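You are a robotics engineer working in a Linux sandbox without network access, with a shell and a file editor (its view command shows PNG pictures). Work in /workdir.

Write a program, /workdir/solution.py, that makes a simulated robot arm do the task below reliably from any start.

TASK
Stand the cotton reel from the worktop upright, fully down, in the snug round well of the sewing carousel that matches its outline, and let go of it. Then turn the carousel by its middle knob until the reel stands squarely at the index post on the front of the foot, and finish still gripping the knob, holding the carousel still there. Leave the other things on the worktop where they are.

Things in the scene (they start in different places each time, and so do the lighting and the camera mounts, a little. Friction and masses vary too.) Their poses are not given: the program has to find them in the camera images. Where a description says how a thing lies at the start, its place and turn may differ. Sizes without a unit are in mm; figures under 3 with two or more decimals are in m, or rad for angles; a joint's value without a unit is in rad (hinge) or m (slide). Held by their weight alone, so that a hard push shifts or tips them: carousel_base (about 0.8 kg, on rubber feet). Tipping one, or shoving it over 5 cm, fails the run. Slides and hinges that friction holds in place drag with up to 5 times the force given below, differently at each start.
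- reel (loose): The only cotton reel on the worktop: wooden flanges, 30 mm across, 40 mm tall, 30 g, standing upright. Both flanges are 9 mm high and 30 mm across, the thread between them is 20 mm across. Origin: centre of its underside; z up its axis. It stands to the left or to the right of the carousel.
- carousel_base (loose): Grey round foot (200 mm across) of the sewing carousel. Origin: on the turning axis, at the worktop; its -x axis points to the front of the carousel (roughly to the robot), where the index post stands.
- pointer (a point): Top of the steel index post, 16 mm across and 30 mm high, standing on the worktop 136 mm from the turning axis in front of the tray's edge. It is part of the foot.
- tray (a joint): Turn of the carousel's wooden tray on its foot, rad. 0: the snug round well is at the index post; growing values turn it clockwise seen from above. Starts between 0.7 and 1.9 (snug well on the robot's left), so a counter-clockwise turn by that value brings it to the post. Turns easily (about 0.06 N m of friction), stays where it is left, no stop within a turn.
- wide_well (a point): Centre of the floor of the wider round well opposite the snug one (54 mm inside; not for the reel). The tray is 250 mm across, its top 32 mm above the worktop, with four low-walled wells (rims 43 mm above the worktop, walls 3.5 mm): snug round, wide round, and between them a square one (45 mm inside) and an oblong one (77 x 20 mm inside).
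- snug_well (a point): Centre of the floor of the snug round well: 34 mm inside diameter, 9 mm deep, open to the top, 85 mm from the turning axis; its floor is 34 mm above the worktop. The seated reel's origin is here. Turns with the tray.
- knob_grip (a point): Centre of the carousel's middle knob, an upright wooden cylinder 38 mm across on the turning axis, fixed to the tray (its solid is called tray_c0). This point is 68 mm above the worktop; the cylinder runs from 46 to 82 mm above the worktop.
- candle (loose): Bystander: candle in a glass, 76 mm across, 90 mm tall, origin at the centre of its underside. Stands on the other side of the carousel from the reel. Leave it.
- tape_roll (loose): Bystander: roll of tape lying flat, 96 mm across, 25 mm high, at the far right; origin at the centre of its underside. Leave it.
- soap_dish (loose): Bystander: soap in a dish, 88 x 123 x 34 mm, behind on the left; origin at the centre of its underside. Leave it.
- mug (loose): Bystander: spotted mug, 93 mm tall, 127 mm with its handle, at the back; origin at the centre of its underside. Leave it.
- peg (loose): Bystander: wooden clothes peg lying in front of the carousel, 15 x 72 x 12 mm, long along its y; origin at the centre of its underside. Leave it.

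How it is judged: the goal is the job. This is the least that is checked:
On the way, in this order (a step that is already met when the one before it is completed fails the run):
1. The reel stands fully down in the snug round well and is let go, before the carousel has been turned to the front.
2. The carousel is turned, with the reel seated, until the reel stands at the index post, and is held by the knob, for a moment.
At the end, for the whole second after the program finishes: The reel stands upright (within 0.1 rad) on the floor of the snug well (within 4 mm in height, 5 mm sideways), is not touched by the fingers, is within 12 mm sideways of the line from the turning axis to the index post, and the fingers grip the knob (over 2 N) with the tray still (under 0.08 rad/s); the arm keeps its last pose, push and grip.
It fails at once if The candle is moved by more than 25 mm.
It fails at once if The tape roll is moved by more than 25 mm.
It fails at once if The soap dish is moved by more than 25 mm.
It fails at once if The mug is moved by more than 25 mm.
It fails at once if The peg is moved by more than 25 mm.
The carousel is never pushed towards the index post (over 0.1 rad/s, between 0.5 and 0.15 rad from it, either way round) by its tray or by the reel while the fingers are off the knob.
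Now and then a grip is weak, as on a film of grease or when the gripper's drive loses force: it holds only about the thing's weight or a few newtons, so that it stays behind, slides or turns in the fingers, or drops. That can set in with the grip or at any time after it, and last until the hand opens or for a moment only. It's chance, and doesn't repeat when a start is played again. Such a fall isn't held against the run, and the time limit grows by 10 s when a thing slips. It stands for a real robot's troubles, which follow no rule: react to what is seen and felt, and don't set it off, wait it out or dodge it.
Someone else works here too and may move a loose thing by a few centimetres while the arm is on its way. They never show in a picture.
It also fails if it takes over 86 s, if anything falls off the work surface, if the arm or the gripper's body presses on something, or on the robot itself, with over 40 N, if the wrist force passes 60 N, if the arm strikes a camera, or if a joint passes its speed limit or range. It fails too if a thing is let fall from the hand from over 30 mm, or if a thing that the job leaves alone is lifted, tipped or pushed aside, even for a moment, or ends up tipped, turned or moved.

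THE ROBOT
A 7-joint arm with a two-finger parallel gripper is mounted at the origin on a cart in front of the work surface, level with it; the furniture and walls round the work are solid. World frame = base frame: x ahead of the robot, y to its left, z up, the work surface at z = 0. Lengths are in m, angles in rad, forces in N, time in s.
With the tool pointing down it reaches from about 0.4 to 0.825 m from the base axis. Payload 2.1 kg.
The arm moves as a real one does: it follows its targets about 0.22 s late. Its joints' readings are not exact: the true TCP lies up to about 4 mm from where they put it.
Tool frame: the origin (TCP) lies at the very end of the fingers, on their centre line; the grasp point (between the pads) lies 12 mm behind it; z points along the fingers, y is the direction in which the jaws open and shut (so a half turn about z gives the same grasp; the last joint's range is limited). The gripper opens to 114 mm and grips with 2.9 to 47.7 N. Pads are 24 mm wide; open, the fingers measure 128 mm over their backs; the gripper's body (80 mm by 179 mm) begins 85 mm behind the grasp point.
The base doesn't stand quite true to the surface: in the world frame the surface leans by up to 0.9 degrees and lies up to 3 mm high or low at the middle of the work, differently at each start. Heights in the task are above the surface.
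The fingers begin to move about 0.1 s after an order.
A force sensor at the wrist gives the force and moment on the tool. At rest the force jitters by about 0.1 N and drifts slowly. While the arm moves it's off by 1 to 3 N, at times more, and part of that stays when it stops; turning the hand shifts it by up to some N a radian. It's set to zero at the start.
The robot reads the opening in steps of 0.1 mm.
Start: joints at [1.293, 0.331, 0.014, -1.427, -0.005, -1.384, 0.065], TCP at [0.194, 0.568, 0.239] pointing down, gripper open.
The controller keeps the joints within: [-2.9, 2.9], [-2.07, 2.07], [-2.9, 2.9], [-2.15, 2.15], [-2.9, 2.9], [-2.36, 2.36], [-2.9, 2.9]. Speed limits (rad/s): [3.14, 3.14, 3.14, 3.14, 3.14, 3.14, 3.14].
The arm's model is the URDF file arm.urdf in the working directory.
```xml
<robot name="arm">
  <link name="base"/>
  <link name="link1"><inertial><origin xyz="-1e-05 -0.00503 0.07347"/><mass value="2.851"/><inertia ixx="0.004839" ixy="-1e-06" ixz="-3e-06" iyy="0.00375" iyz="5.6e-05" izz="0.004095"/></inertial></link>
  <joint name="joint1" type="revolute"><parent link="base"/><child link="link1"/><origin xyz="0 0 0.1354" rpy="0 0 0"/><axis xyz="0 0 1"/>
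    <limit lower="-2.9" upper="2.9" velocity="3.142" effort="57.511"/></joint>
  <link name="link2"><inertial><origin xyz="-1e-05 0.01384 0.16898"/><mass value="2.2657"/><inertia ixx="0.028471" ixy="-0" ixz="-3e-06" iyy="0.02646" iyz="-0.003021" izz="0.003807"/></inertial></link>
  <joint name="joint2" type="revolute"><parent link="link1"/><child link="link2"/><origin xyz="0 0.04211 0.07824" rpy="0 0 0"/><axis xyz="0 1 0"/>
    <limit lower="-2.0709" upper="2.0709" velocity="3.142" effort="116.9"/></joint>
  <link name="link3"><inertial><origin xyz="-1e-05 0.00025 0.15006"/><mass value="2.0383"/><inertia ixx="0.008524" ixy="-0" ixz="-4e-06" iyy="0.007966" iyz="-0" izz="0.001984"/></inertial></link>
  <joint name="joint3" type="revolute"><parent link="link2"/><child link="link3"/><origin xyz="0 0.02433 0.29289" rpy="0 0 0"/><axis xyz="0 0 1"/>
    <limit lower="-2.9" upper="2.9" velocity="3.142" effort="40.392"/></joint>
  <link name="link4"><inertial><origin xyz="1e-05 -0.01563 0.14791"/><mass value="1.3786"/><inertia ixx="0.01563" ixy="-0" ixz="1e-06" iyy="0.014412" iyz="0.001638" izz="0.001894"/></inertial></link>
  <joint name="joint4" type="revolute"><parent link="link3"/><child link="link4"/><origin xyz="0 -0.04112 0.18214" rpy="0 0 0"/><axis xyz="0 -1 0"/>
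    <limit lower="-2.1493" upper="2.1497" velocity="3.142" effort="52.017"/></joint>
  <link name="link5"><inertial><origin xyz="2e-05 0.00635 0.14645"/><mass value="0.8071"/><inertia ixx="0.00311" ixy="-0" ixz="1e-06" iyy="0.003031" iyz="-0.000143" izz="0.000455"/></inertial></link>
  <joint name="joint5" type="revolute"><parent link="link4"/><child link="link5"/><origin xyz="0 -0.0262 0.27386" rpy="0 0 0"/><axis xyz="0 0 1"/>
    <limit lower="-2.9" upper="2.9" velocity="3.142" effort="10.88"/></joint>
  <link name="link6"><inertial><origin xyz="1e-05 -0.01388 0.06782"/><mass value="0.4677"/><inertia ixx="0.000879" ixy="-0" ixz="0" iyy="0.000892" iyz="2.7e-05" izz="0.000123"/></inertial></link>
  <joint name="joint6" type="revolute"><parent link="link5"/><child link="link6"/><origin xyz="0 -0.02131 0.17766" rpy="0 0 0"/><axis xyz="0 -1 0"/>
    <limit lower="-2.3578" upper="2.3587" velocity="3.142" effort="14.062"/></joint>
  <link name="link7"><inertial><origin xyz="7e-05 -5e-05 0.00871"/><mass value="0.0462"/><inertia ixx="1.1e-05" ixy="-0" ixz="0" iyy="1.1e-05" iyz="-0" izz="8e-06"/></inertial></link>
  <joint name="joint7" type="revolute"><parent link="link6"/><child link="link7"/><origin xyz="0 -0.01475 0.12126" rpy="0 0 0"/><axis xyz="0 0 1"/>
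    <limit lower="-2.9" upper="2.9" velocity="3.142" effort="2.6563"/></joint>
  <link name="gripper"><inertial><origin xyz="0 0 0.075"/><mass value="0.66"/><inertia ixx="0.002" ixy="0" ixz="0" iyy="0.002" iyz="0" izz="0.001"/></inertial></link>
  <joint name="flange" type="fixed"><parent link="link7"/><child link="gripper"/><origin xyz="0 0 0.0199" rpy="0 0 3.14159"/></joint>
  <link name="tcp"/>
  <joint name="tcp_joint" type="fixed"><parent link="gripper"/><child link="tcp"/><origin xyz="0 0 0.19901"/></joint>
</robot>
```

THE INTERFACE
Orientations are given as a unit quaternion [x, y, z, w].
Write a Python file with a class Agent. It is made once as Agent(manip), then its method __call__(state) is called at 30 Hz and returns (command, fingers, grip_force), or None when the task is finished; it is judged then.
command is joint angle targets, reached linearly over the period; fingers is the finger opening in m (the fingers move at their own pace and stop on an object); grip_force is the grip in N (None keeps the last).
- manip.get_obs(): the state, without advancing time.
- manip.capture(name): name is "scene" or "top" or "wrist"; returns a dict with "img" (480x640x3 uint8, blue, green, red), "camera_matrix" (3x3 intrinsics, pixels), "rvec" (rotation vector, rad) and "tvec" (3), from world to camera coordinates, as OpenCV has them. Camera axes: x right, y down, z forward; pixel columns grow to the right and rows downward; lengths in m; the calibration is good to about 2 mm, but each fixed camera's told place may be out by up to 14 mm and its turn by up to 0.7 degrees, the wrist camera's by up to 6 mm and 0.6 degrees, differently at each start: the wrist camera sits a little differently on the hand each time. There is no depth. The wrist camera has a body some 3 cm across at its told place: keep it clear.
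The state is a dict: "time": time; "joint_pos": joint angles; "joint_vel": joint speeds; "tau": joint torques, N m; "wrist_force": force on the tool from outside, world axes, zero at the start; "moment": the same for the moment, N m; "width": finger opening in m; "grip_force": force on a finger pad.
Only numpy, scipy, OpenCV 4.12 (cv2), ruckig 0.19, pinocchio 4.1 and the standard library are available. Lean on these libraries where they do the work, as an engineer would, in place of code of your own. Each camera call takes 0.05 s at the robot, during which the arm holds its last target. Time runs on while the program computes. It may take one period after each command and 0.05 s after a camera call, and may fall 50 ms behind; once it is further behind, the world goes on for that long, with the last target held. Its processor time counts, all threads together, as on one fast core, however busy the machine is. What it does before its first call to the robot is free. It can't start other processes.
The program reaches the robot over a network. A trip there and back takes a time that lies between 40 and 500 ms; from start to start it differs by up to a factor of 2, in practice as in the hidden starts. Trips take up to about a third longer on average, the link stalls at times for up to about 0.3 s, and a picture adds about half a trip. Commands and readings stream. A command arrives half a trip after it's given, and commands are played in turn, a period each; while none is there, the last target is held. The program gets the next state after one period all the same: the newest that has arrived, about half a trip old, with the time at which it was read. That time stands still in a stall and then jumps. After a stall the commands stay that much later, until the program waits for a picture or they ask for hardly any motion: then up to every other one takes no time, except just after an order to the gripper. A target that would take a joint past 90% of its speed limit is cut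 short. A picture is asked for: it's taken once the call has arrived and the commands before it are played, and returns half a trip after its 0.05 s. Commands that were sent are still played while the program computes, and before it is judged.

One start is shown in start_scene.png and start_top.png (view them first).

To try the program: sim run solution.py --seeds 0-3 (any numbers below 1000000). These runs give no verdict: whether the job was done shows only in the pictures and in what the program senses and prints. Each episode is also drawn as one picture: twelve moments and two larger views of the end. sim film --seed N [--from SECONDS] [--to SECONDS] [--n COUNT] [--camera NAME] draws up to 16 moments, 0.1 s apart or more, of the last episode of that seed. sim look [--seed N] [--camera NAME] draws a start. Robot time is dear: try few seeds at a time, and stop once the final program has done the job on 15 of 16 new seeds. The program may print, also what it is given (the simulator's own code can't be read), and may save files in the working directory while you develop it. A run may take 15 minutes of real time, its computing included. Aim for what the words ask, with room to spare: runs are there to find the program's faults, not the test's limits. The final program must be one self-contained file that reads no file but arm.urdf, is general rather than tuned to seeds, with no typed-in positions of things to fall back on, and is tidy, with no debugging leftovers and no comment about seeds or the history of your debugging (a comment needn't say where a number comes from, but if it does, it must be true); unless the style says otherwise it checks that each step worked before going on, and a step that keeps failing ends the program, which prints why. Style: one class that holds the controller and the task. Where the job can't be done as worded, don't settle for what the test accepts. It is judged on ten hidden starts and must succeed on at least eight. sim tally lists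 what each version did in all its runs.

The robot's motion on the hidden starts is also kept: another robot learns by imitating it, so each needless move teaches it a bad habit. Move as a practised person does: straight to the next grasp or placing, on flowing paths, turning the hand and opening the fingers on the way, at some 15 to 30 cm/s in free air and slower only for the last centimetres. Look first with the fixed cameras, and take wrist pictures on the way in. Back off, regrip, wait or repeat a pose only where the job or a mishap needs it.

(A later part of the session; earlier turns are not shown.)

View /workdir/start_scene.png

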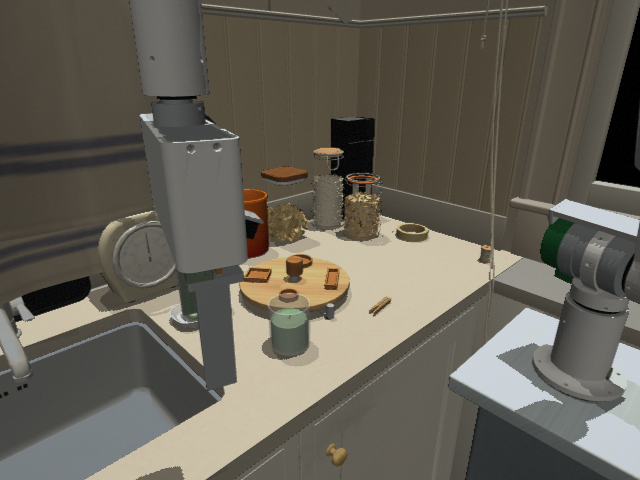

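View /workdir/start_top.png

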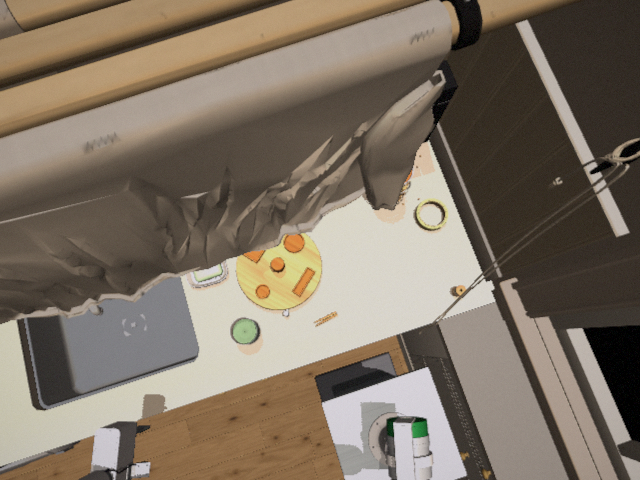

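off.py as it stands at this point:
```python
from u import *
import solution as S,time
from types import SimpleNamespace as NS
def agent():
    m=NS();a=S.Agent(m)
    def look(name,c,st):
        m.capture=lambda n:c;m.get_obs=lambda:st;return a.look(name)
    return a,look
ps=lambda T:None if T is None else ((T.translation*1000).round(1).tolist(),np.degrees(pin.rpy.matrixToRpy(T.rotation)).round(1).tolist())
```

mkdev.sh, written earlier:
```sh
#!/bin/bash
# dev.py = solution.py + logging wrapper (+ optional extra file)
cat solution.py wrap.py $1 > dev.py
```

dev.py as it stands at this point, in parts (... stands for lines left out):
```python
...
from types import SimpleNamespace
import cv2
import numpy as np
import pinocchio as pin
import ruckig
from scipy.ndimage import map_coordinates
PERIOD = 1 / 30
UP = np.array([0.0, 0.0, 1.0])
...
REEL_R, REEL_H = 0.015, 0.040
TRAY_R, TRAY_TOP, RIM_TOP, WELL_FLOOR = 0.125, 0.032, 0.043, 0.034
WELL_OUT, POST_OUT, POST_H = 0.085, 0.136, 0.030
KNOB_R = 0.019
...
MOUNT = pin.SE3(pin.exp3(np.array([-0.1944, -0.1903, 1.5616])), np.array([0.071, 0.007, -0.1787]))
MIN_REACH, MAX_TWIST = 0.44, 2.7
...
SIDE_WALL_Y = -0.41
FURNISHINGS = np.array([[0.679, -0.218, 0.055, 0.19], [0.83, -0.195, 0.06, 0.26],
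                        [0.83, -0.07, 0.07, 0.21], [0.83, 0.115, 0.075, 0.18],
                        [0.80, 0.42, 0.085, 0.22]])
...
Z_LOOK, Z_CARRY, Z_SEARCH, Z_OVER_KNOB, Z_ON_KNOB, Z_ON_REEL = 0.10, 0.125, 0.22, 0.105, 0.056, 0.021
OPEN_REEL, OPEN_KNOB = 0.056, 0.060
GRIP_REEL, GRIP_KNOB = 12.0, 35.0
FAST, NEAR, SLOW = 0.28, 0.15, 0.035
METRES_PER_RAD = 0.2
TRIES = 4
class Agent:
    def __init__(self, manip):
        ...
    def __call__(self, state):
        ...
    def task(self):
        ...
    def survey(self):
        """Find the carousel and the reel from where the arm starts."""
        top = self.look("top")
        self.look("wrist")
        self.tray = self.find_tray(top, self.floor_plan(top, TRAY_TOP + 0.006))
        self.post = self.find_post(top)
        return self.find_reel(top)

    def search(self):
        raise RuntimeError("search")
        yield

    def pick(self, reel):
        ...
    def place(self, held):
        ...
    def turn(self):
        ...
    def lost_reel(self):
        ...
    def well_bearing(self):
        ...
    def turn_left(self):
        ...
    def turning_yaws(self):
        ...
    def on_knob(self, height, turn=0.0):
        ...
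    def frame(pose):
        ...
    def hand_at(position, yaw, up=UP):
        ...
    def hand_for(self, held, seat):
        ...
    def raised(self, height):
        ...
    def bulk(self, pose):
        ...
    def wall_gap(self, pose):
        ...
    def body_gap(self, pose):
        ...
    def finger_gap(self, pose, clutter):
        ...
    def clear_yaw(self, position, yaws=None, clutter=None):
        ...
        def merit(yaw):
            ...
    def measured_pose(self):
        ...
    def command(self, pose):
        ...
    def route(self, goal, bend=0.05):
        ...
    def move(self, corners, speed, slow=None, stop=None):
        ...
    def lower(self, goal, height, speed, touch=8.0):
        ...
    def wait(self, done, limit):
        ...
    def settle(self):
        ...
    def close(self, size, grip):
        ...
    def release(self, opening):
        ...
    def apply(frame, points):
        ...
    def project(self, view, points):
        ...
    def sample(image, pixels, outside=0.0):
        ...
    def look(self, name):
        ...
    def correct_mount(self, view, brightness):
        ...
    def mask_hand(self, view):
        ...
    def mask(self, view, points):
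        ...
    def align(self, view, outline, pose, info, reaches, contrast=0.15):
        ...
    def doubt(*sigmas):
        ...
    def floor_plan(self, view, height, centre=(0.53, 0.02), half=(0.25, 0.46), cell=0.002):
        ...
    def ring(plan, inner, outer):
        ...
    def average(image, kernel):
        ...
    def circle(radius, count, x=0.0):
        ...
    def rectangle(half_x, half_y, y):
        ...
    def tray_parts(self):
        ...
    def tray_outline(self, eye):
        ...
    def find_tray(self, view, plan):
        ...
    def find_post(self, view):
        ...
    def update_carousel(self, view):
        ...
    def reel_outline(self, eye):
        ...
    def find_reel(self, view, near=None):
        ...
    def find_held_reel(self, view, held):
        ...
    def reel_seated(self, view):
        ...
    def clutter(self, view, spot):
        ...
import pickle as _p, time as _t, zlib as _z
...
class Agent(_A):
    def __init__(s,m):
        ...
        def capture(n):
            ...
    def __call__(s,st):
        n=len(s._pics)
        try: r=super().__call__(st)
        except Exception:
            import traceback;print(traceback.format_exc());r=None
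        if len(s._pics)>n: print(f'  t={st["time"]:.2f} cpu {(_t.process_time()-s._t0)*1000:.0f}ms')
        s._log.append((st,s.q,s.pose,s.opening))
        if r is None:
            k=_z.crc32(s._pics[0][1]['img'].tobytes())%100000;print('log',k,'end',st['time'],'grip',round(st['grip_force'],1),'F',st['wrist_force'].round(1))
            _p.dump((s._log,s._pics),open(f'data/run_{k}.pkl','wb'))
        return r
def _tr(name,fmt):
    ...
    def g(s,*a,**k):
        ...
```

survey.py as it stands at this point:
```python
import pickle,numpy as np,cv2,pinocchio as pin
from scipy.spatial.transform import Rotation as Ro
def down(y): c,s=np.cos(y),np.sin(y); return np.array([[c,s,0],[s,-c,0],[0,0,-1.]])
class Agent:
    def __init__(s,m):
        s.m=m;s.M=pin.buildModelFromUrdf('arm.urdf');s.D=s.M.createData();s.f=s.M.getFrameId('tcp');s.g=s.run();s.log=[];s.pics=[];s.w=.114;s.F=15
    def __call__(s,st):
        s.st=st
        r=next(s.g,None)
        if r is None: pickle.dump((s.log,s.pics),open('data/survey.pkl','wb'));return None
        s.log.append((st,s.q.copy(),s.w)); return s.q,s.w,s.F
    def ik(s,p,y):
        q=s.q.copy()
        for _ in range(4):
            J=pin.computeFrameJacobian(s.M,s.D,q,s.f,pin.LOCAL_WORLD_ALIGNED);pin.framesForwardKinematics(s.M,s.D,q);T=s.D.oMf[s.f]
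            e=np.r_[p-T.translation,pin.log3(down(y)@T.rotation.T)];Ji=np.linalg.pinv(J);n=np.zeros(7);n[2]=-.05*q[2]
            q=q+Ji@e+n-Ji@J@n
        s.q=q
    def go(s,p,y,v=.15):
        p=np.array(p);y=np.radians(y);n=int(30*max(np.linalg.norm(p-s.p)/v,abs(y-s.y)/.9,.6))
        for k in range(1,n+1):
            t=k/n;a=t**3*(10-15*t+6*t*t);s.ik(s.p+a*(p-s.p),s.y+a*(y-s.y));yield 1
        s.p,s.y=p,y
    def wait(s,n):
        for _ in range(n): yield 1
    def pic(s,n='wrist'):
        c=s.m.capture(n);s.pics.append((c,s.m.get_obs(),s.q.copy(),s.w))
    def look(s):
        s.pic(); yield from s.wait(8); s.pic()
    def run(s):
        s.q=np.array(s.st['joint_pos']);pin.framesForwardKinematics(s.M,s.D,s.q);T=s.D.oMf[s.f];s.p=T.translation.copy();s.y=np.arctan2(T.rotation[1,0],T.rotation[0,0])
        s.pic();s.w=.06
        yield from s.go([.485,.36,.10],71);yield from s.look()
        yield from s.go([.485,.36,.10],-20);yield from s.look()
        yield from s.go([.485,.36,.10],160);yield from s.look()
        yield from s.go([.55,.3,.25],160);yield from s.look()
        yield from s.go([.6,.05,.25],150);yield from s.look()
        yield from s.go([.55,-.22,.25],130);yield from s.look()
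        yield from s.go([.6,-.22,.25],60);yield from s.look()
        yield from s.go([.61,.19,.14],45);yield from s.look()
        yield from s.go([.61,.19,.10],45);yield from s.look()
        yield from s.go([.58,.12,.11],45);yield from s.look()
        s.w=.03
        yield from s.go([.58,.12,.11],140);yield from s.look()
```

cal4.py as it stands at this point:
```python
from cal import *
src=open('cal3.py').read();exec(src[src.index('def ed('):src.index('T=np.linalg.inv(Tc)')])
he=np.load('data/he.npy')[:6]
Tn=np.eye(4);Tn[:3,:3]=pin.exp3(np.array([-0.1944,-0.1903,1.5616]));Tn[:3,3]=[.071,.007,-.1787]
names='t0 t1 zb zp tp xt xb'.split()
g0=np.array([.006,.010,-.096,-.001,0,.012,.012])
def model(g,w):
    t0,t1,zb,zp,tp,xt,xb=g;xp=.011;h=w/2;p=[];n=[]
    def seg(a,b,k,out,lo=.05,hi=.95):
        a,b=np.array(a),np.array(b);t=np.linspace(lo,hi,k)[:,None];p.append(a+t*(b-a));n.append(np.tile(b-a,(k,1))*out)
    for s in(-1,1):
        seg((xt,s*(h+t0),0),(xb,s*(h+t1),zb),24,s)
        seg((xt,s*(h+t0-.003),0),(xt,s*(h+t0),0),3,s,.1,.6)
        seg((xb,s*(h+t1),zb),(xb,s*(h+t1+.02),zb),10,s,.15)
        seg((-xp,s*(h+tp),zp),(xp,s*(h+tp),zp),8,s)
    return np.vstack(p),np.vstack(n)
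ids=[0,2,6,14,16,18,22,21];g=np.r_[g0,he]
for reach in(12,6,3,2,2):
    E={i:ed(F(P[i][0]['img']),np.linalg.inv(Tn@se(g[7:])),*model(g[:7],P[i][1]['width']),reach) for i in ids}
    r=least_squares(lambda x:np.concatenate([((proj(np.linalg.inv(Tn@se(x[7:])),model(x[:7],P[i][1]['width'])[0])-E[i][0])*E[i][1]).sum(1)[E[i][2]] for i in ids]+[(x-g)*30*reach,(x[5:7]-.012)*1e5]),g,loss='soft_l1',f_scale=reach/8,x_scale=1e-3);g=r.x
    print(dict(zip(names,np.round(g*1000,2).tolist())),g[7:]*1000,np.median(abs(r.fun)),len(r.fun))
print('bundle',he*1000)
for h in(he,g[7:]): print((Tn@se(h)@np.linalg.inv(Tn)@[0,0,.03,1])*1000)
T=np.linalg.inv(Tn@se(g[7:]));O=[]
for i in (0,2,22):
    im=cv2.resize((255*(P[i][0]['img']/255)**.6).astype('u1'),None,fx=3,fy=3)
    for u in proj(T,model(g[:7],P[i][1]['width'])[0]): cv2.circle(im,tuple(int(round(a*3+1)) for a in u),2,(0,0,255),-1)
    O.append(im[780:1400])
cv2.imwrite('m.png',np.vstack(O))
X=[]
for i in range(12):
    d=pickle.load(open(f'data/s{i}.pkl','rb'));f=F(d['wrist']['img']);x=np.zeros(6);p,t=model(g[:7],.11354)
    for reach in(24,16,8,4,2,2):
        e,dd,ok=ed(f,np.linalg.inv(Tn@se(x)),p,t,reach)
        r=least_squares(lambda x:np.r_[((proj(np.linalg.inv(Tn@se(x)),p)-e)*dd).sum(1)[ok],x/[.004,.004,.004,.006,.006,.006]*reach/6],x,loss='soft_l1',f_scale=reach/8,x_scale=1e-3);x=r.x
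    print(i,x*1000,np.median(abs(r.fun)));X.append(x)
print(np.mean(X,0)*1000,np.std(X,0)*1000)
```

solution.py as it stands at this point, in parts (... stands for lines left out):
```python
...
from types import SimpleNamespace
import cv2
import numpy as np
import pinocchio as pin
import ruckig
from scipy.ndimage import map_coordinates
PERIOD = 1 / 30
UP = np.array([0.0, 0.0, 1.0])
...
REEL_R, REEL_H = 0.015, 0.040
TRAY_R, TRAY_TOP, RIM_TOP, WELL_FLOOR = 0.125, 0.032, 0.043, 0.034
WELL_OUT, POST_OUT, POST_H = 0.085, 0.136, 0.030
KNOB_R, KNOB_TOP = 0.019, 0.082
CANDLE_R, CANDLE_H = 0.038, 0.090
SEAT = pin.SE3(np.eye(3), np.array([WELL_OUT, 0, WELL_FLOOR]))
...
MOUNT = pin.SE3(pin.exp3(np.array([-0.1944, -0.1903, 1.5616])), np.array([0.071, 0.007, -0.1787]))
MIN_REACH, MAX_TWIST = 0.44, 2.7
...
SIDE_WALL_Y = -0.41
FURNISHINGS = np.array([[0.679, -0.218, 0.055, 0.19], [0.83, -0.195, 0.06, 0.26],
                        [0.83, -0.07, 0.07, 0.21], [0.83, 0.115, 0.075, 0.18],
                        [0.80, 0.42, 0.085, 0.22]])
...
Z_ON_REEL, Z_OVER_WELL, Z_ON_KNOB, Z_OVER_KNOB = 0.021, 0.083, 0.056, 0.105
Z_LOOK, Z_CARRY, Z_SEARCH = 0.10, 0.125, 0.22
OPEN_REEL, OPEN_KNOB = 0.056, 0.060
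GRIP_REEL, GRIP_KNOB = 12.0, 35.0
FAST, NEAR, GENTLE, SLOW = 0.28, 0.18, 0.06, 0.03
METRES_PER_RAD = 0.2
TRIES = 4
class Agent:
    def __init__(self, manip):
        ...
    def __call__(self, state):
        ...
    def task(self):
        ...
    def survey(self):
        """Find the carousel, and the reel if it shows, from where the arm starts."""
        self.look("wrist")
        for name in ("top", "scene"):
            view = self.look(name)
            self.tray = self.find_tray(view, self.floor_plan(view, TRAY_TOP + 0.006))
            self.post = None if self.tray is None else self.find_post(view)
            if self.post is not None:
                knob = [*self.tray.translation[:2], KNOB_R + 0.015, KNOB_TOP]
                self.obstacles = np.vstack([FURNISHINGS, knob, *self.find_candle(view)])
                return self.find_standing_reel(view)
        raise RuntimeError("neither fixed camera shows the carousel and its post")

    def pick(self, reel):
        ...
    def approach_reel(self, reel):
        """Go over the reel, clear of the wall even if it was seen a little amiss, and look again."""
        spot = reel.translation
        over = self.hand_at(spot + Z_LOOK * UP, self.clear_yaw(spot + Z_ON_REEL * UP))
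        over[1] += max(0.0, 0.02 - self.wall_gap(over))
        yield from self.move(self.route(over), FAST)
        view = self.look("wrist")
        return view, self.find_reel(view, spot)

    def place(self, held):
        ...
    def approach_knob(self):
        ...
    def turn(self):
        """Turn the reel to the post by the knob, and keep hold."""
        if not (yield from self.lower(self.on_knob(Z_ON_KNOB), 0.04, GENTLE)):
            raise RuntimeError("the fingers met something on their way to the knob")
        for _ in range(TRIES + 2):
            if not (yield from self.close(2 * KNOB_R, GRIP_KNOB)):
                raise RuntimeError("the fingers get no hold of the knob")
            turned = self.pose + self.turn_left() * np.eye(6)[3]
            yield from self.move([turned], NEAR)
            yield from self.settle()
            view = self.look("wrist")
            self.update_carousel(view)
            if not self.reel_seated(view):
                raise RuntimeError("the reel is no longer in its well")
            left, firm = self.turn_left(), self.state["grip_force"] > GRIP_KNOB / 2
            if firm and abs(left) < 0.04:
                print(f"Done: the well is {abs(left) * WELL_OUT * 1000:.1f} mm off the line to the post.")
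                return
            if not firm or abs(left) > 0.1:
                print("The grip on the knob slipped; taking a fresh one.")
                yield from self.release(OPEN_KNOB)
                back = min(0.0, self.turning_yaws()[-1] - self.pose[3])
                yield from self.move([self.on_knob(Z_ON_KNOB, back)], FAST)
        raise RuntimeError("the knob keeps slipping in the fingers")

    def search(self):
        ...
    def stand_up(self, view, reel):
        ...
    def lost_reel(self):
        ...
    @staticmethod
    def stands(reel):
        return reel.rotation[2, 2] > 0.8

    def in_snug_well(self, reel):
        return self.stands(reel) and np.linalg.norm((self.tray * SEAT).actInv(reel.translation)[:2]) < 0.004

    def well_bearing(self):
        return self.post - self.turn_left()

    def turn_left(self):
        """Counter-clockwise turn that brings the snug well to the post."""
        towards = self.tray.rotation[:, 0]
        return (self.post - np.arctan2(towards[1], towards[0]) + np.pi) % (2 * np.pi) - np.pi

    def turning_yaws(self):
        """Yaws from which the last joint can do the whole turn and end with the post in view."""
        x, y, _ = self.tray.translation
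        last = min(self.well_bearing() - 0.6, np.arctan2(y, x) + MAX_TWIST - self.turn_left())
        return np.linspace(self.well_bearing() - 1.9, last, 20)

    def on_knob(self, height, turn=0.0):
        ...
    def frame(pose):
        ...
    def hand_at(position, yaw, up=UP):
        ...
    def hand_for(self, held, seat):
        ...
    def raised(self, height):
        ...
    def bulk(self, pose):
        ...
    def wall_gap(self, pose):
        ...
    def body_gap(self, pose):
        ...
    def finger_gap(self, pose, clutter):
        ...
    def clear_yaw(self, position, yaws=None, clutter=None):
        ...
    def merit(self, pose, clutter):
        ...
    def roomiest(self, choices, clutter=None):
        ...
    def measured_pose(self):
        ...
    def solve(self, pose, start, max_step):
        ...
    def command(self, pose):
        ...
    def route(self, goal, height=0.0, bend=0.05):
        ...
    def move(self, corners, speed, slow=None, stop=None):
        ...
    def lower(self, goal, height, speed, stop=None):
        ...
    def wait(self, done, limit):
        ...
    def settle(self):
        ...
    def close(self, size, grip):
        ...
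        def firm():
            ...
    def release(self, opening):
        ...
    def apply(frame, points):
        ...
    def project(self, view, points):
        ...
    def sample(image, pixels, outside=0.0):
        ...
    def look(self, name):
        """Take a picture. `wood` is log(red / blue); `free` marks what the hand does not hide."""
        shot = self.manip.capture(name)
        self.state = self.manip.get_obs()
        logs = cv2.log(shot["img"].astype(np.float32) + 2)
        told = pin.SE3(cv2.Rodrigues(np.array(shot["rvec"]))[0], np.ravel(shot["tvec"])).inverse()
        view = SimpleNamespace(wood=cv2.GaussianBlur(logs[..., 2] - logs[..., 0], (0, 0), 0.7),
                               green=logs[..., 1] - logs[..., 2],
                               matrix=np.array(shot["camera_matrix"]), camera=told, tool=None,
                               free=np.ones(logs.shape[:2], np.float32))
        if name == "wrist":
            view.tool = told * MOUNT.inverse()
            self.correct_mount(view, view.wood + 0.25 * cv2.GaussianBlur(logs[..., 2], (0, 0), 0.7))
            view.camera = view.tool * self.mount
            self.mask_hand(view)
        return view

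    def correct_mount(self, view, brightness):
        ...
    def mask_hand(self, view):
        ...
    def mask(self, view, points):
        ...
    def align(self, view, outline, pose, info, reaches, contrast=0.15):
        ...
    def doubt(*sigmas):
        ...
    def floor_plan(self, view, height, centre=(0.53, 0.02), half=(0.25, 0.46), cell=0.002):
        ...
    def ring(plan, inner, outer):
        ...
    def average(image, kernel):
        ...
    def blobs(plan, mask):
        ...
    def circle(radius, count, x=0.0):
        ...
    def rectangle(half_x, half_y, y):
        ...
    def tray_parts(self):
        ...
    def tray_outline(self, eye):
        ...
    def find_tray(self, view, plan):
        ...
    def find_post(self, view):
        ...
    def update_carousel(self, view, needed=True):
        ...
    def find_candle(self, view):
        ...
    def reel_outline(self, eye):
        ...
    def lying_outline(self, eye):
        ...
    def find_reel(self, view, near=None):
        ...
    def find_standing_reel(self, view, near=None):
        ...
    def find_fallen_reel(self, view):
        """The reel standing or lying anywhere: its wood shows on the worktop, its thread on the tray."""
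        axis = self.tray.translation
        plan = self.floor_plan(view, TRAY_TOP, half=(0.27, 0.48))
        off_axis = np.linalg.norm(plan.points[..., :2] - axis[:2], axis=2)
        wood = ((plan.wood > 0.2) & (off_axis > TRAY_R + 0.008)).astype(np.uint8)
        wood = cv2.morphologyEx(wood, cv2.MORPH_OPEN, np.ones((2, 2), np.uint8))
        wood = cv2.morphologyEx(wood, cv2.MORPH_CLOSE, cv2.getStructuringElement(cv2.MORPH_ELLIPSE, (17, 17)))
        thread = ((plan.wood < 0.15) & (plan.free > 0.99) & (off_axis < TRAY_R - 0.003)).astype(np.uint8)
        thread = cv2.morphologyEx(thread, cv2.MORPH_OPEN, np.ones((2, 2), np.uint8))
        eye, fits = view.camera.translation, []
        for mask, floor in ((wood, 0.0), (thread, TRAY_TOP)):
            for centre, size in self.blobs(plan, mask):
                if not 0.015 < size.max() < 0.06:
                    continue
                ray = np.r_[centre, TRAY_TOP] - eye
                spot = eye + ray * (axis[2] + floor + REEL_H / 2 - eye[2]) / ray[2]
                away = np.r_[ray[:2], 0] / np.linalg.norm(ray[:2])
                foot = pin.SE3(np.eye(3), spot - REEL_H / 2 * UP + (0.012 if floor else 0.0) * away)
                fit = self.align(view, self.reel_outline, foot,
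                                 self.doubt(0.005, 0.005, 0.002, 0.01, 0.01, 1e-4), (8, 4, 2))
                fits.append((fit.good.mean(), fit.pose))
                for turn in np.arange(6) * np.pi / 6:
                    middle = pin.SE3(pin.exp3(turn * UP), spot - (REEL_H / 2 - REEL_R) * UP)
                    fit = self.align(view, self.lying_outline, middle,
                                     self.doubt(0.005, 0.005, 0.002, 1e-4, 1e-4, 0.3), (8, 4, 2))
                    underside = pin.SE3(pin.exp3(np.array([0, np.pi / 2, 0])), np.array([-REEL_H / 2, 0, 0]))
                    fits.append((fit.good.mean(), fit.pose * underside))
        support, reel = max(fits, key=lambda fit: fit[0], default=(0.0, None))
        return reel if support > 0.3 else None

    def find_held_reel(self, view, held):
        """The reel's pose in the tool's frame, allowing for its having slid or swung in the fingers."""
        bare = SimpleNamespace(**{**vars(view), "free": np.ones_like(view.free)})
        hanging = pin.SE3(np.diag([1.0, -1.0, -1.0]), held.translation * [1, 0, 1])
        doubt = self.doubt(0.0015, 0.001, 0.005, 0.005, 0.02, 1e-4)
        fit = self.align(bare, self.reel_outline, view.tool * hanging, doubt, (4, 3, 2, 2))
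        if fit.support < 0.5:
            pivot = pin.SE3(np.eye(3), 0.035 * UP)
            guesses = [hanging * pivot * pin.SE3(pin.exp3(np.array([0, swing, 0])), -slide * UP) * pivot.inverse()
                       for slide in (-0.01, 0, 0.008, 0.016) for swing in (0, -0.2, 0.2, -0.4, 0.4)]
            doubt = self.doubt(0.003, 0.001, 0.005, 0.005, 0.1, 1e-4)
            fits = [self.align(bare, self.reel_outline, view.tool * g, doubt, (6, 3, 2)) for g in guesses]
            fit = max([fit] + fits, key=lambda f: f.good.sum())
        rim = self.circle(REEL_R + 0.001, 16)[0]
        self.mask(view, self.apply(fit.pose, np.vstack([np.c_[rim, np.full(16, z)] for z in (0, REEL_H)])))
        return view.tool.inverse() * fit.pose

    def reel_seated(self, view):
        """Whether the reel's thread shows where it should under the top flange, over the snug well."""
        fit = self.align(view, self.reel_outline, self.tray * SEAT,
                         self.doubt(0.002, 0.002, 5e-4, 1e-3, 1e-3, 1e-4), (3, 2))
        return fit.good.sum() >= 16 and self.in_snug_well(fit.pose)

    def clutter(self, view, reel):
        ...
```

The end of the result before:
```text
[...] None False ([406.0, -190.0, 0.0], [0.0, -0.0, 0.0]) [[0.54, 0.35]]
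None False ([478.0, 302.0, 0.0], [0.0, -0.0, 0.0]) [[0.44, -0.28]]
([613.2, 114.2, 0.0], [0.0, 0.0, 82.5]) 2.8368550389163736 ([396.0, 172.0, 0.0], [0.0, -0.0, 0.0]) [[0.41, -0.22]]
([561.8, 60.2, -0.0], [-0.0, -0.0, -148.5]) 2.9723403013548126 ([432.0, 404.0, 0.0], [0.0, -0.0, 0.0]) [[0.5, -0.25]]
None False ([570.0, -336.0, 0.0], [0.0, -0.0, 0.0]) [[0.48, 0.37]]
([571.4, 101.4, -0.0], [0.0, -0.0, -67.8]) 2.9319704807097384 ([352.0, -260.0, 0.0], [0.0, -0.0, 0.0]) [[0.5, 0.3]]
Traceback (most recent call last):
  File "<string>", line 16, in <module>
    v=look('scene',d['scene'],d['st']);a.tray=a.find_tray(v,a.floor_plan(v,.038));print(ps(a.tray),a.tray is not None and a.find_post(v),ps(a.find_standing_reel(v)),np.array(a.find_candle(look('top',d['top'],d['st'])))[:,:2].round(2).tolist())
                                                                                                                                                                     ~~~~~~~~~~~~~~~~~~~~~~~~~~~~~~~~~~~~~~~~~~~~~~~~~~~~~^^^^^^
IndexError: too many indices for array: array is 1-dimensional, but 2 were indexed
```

```bash
cd /workdir; head -6 ed.py > edh.py; cat edh.py > ed.py; cat >> ed.py <<'E'
cut('        self.look("wrist")\n        for name','    def pick(','''        top = self.look("top")
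        self.look("wrist")
        self.tray = self.find_tray(top, self.floor_plan(top, TRAY_TOP + 0.006))
        if self.tray is None:
            raise RuntimeError("the top camera does not show the carousel")
        self.post = self.find_post(top)
        knob = [*self.tray.translation[:2], KNOB_R + 0.015, KNOB_TOP]
        self.obstacles = np.vstack([FURNISHINGS, knob, *self.find_candle(top)])
        return self.find_standing_reel(top)

''')
cut('    def well_bearing','    def turning_yaws','''    def well_bearing(self):
        return np.arctan2(self.tray.rotation[1, 0], self.tray.rotation[0, 0]) % (2 * np.pi)

    def turn_left(self):
        """Counter-clockwise turn that brings the snug well to the post, or to the front until it is seen."""
        return (np.pi if self.post is None else self.post) - self.well_bearing()

''')
rep('''            left, firm = self.turn_left()''','''            if self.post is None:
                raise RuntimeError("the index post is nowhere to be seen")
            left, firm = self.turn_left()''')
rep("        return fit.good.sum() >= 16 and self.in_snug_well(fit.pose)",'''        towards = fit.pose.actInv(view.camera.translation)[:2]
        flank = np.array([[*0.013 * towards / np.linalg.norm(towards), z] for z in (0.014, 0.018, 0.022)])
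        thread = self.sample(view.wood, self.project(view, self.apply(fit.pose, flank)), np.inf).min() < 0.55
        return thread and fit.good.sum() >= 16 and self.in_snug_well(fit.pose)''')
rep("if fit.support < 0.5:","if fit.support < 0.38:")
rep("for mask, floor in ((wood, 0.0), (thread, TRAY_TOP)):","for mask, floor, least in ((wood, 0.0, 0.4), (thread, TRAY_TOP, 0.2)):")
rep("fits.append((fit.good.mean(), fit.pose))","fits.append((fit.good.mean() - least, fit.pose))")
rep("fits.append((fit.good.mean(), fit.pose * underside))","fits.append((fit.good.mean() - 0.4, fit.pose * underside))")
rep("""        support, reel = max(fits, key=lambda fit: fit[0], default=(0.0, None))
        return reel if support > 0.3 else None""","""        margin, reel = max(fits, key=lambda fit: fit[0], default=(0.0, None))
        return reel if margin > 0 else None""")
rep("> 0.12\n","> 0.08\n")
rep("green=logs[..., 1] - logs[..., 2]","green=logs[..., 1] - np.maximum(logs[..., 0], logs[..., 2])")
open('solution.py','w').write(s)
E
python3 ed.py; python3 -c "
from off import *
for k in(53626,48547):
    log,P=pickle.load(open(f'data/run_{k}.pkl','rb'));a,look=agent()
    v=look(*P[0][:3]);look(*P[1][:3]);a.tray=a.find_tray(v,a.floor_plan(v,.038));a.post=a.find_post(v)
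    for p in P[4:]:
        v=look(*p[:3]);a.update_carousel(v);t=time.time();print(a.reel_seated(v),'fallen',ps(a.find_fallen_reel(v)),time.time()-t)
log,P=pickle.load(open('data/survey.pkl','rb'));a,look=agent();look('wrist',*P[0][:2]);a.tray=pin.SE3(np.eye(3),np.array([.58,.12,0]));a.post=3
for i in (8,10,12,14,16,18,20,22): v=look('wrist',*P[i][:2]);a.update_carousel(v,False);print(a.reel_seated(v),ps(a.find_fallen_reel(v)))
for i in range(12):
    d=pickle.load(open(f'data/s{i}.pkl','rb'));a,look=agent()
    print(np.round(a.find_candle(look('top',d['top'],d['st'])),2).tolist())
"; ./mkdev.sh; sim run dev.py --seeds 2,4,6,9,10
```

```text
True fallen None 0.021169424057006836
True fallen None 0.051091670989990234
True fallen None 0.018947601318359375
True fallen None 0.025088787078857422
True fallen ([483.5, -31.8, 30.3], [0.1, 0.7, 0.0]) 0.12731075286865234
True fallen ([485.4, -38.1, 30.4], [0.1, 0.7, 0.0]) 0.08392524719238281
False ([474.8, 364.3, 3.5], [-0.0, 0.0, -0.0])
False None
False None
False None
False ([474.6, 366.4, 0.4], [0.1, -0.0, -0.0])
False None
True None
False None
[[0.52, -0.21, 0.06, 0.09]]
[[0.45, 0.4, 0.06, 0.09]]
[[0.54, 0.35, 0.06, 0.09]]
[[0.44, -0.28, 0.06, 0.09]]
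[[0.41, -0.22, 0.06, 0.09]]
[[0.5, -0.25, 0.06, 0.09]]
[[0.48, 0.37, 0.06, 0.09]]
[[0.5, 0.3, 0.06, 0.09]]
[]
[[0.52, 0.38, 0.06, 0.09]]
[]
[[0.42, -0.3, 0.06, 0.09]]
seed 2: ran (19.02 s)
  peaks (forces smoothed over 0.04 s; joint_speed as a share of its limit): {'wrist_N': 14.75, 'joint_speed': 0.27}; upsets: ['reel was moved 19 mm at 4.1 s']
  printed:
        find_tray ([602.3, 97.1, 0.0], [0.0, 0.0, 82.2])
        find_post 163.4
        clear_yaw 71
      t=0.00 cpu 147ms
        fits 85/85 208/302
        find_reel ([458.2, -255.8, -6.6], [0.6, 0.1, 0.0])
        clear_yaw 71
      t=4.47 cpu 31ms
        fits 89/90 116/116
        clear_yaw 48
        find_held_reel ([0.6, 0.0, 24.3], [179.7, 1.0, -0.0])
        find_tray ([590.7, 97.6, -2.5], [-0.4, -1.2, 82.3])
        find_post None
      t=9.38 cpu 31ms
        fits 80/90 60/114 123/125
        find_tray ([590.7, 96.7, -2.1], [-0.2, -0.9, 82.3])
        find_post 163.8
        reel_seated True
      t=12.91 cpu 53ms
        fits 88/90 220/237 31/105
        find_tray ([590.1, 97.2, -2.2], [-0.8, -0.3, 163.2])
        find_post 163.7
        reel_seated True
    Done: the well is 0.8 mm off the line to the post.
      t=17.21 cpu 51ms
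    log 60545 end 17.2083 grip 35.0 F [-3.2  1.  12.9]
        fits 79/90 188/217 40/112
seed 4: ran (16.77 s, 0.05 s of it while the program computed)
  peaks (forces smoothed over 0.04 s; joint_speed as a share of its limit): {'wrist_N': 13.62, 'joint_speed': 0.27}
  printed:
        find_tray ([594.3, 121.3, -0.0], [0.0, -0.0, 80.9])
        find_post 162.7
        clear_yaw 71
      t=0.00 cpu 97ms
        fits 79/86 163/302
        find_reel ([548.2, 358.5, -0.5], [0.2, 0.3, 0.0])
        clear_yaw 71
      t=2.80 cpu 30ms
        fits 87/90 105/109
        clear_yaw 47
        find_held_reel ([-0.6, -0.2, 22.2], [-179.7, -0.0, -0.0])
        find_tray ([606.7, 121.0, 1.3], [0.2, -0.5, 81.4])
        find_post None
      t=6.78 cpu 46ms
        fits 80/90 58/116 126/146
        find_tray ([606.9, 120.8, 1.4], [0.3, -0.1, 81.4])
        find_post 163.1
        reel_seated True
      t=10.62 cpu 42ms
        fits 87/90 210/223 31/106
        find_tray ([605.6, 121.0, 1.4], [-0.0, -0.8, 162.4])
        find_post 163.2
        reel_seated True
    Done: the well is 1.3 mm off the line to the post.
      t=14.93 cpu 44ms
    log 28771 end 14.925 grip 35.0 F [-3.2 -0.6 12.8]
        fits 80/90 176/205 40/112
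seed 6: ran (22.64 s, 0.06 s of it while the program computed)
  peaks (forces smoothed over 0.04 s; joint_speed as a share of its limit): {'wrist_N': 14.21, 'joint_speed': 0.32}
  printed:
        find_tray ([558.3, 26.9, 0.0], [-0.0, 0.0, 67.3])
        find_post 175.4
        clear_yaw 89
      t=0.00 cpu 101ms
        fits 80/81 260/302
        find_reel ([550.1, -329.9, -3.2], [0.4, 0.5, 0.0])
        clear_yaw 84
      t=5.28 cpu 21ms
        fits 88/90 110/113
        clear_yaw 33
        find_held_reel ([0.4, -0.4, 22.3], [-179.6, 0.3, 0.0])
        find_tray ([558.1, 33.9, 0.2], [0.2, -0.4, 67.0])
        find_post None
      t=10.62 cpu 55ms
        fits 79/90 59/116 129/133
        find_tray ([558.0, 33.5, 0.4], [0.5, -0.0, 67.0])
        find_post None
        reel_seated True
      t=14.59 cpu 36ms
        fits 89/90 218/236 28/102
        find_tray ([557.2, 33.5, 0.5], [-0.2, -0.9, 174.7])
        find_post 174.9
        reel_seated True
    Done: the well is 0.2 mm off the line to the post.
      t=20.47 cpu 44ms
    log 42181 end 20.4667 grip 35.0 F [-5.   0.7 13.6]
        fits 80/90 184/213 39/112
seed 9: stopped at 6.85 s: the arm or the gripper's body pressed on something with over 40 N (gripper body/arm wrist3 on side_window_c7) (6.85 s, 0.12 s of it while the program computed)
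  peaks (forces smoothed over 0.04 s; joint_speed as a share of its limit): {'wrist_N': 38.02, 'joint_speed': 0.23}; upsets: ['reel was moved 22 mm at 4.7 s']
  printed:
        find_tray ([623.4, -18.6, 0.0], [0.0, -0.0, 101.6])
        find_post 190.6
        clear_yaw 88
      t=0.00 cpu 154ms
        fits 83/84 236/302
        find_reel ([328.5, -356.1, -1.0], [0.2, 0.2, 0.0])
        clear_yaw 90
      t=5.06 cpu 32ms
        fits 80/90 97/97
    Looking for the reel.
        clear_yaw 90
seed 10: ran (16.64 s, 0.24 s of it while the program computed)
  peaks (forces smoothed over 0.04 s; joint_speed as a share of its limit): {'wrist_N': 10.58, 'joint_speed': 0.27}
  printed:
        find_tray ([568.8, 45.6, -0.0], [0.0, -0.0, 90.2])
        find_post 165.8
        clear_yaw 71
      t=0.00 cpu 129ms
        fits 81/83 211/302
        find_reel ([331.8, 265.4, 1.6], [0.5, 0.3, 0.0])
        clear_yaw 71
      t=2.58 cpu 29ms
        fits 58/90 114/116
        clear_yaw 56
        find_held_reel ([2.3, -0.8, 32.2], [179.8, 9.3, -0.0])
        find_tray ([570.0, 43.4, -0.0], [0.6, -0.8, 90.5])
        find_post None
      t=6.77 cpu 75ms
        fits 84/90 56/116 56/116 49/114 32/102 33/116 28/64 57/116 55/116 58/116 53/116 30/64
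        find_tray ([570.3, 43.0, -0.3], [0.5, -0.5, 90.6])
        find_post 166.1
        reel_seated True
      t=10.54 cpu 49ms
        fits 88/90 220/237 37/110
        find_tray ([569.5, 43.0, -0.3], [-0.3, -0.9, 165.4])
        find_post 166.0
        reel_seated True
    Done: the well is 0.8 mm off the line to the post.
      t=14.77 cpu 56ms
    log 85389 end 14.7667 grip 35.0 F [-0.9  0.1 10.1]
        fits 82/90 183/212 42/114
seed 2 drawn, picture: /workdir/pics/film_20_2.png
seed 4 drawn, picture: /workdir/pics/film_20_4.png
seed 6 drawn, picture: /workdir/pics/film_20_6.png
seed 9 drawn, picture: /workdir/pics/film_20_9.png
seed 10 drawn, picture: /workdir/pics/film_20_10.png
5 run
```

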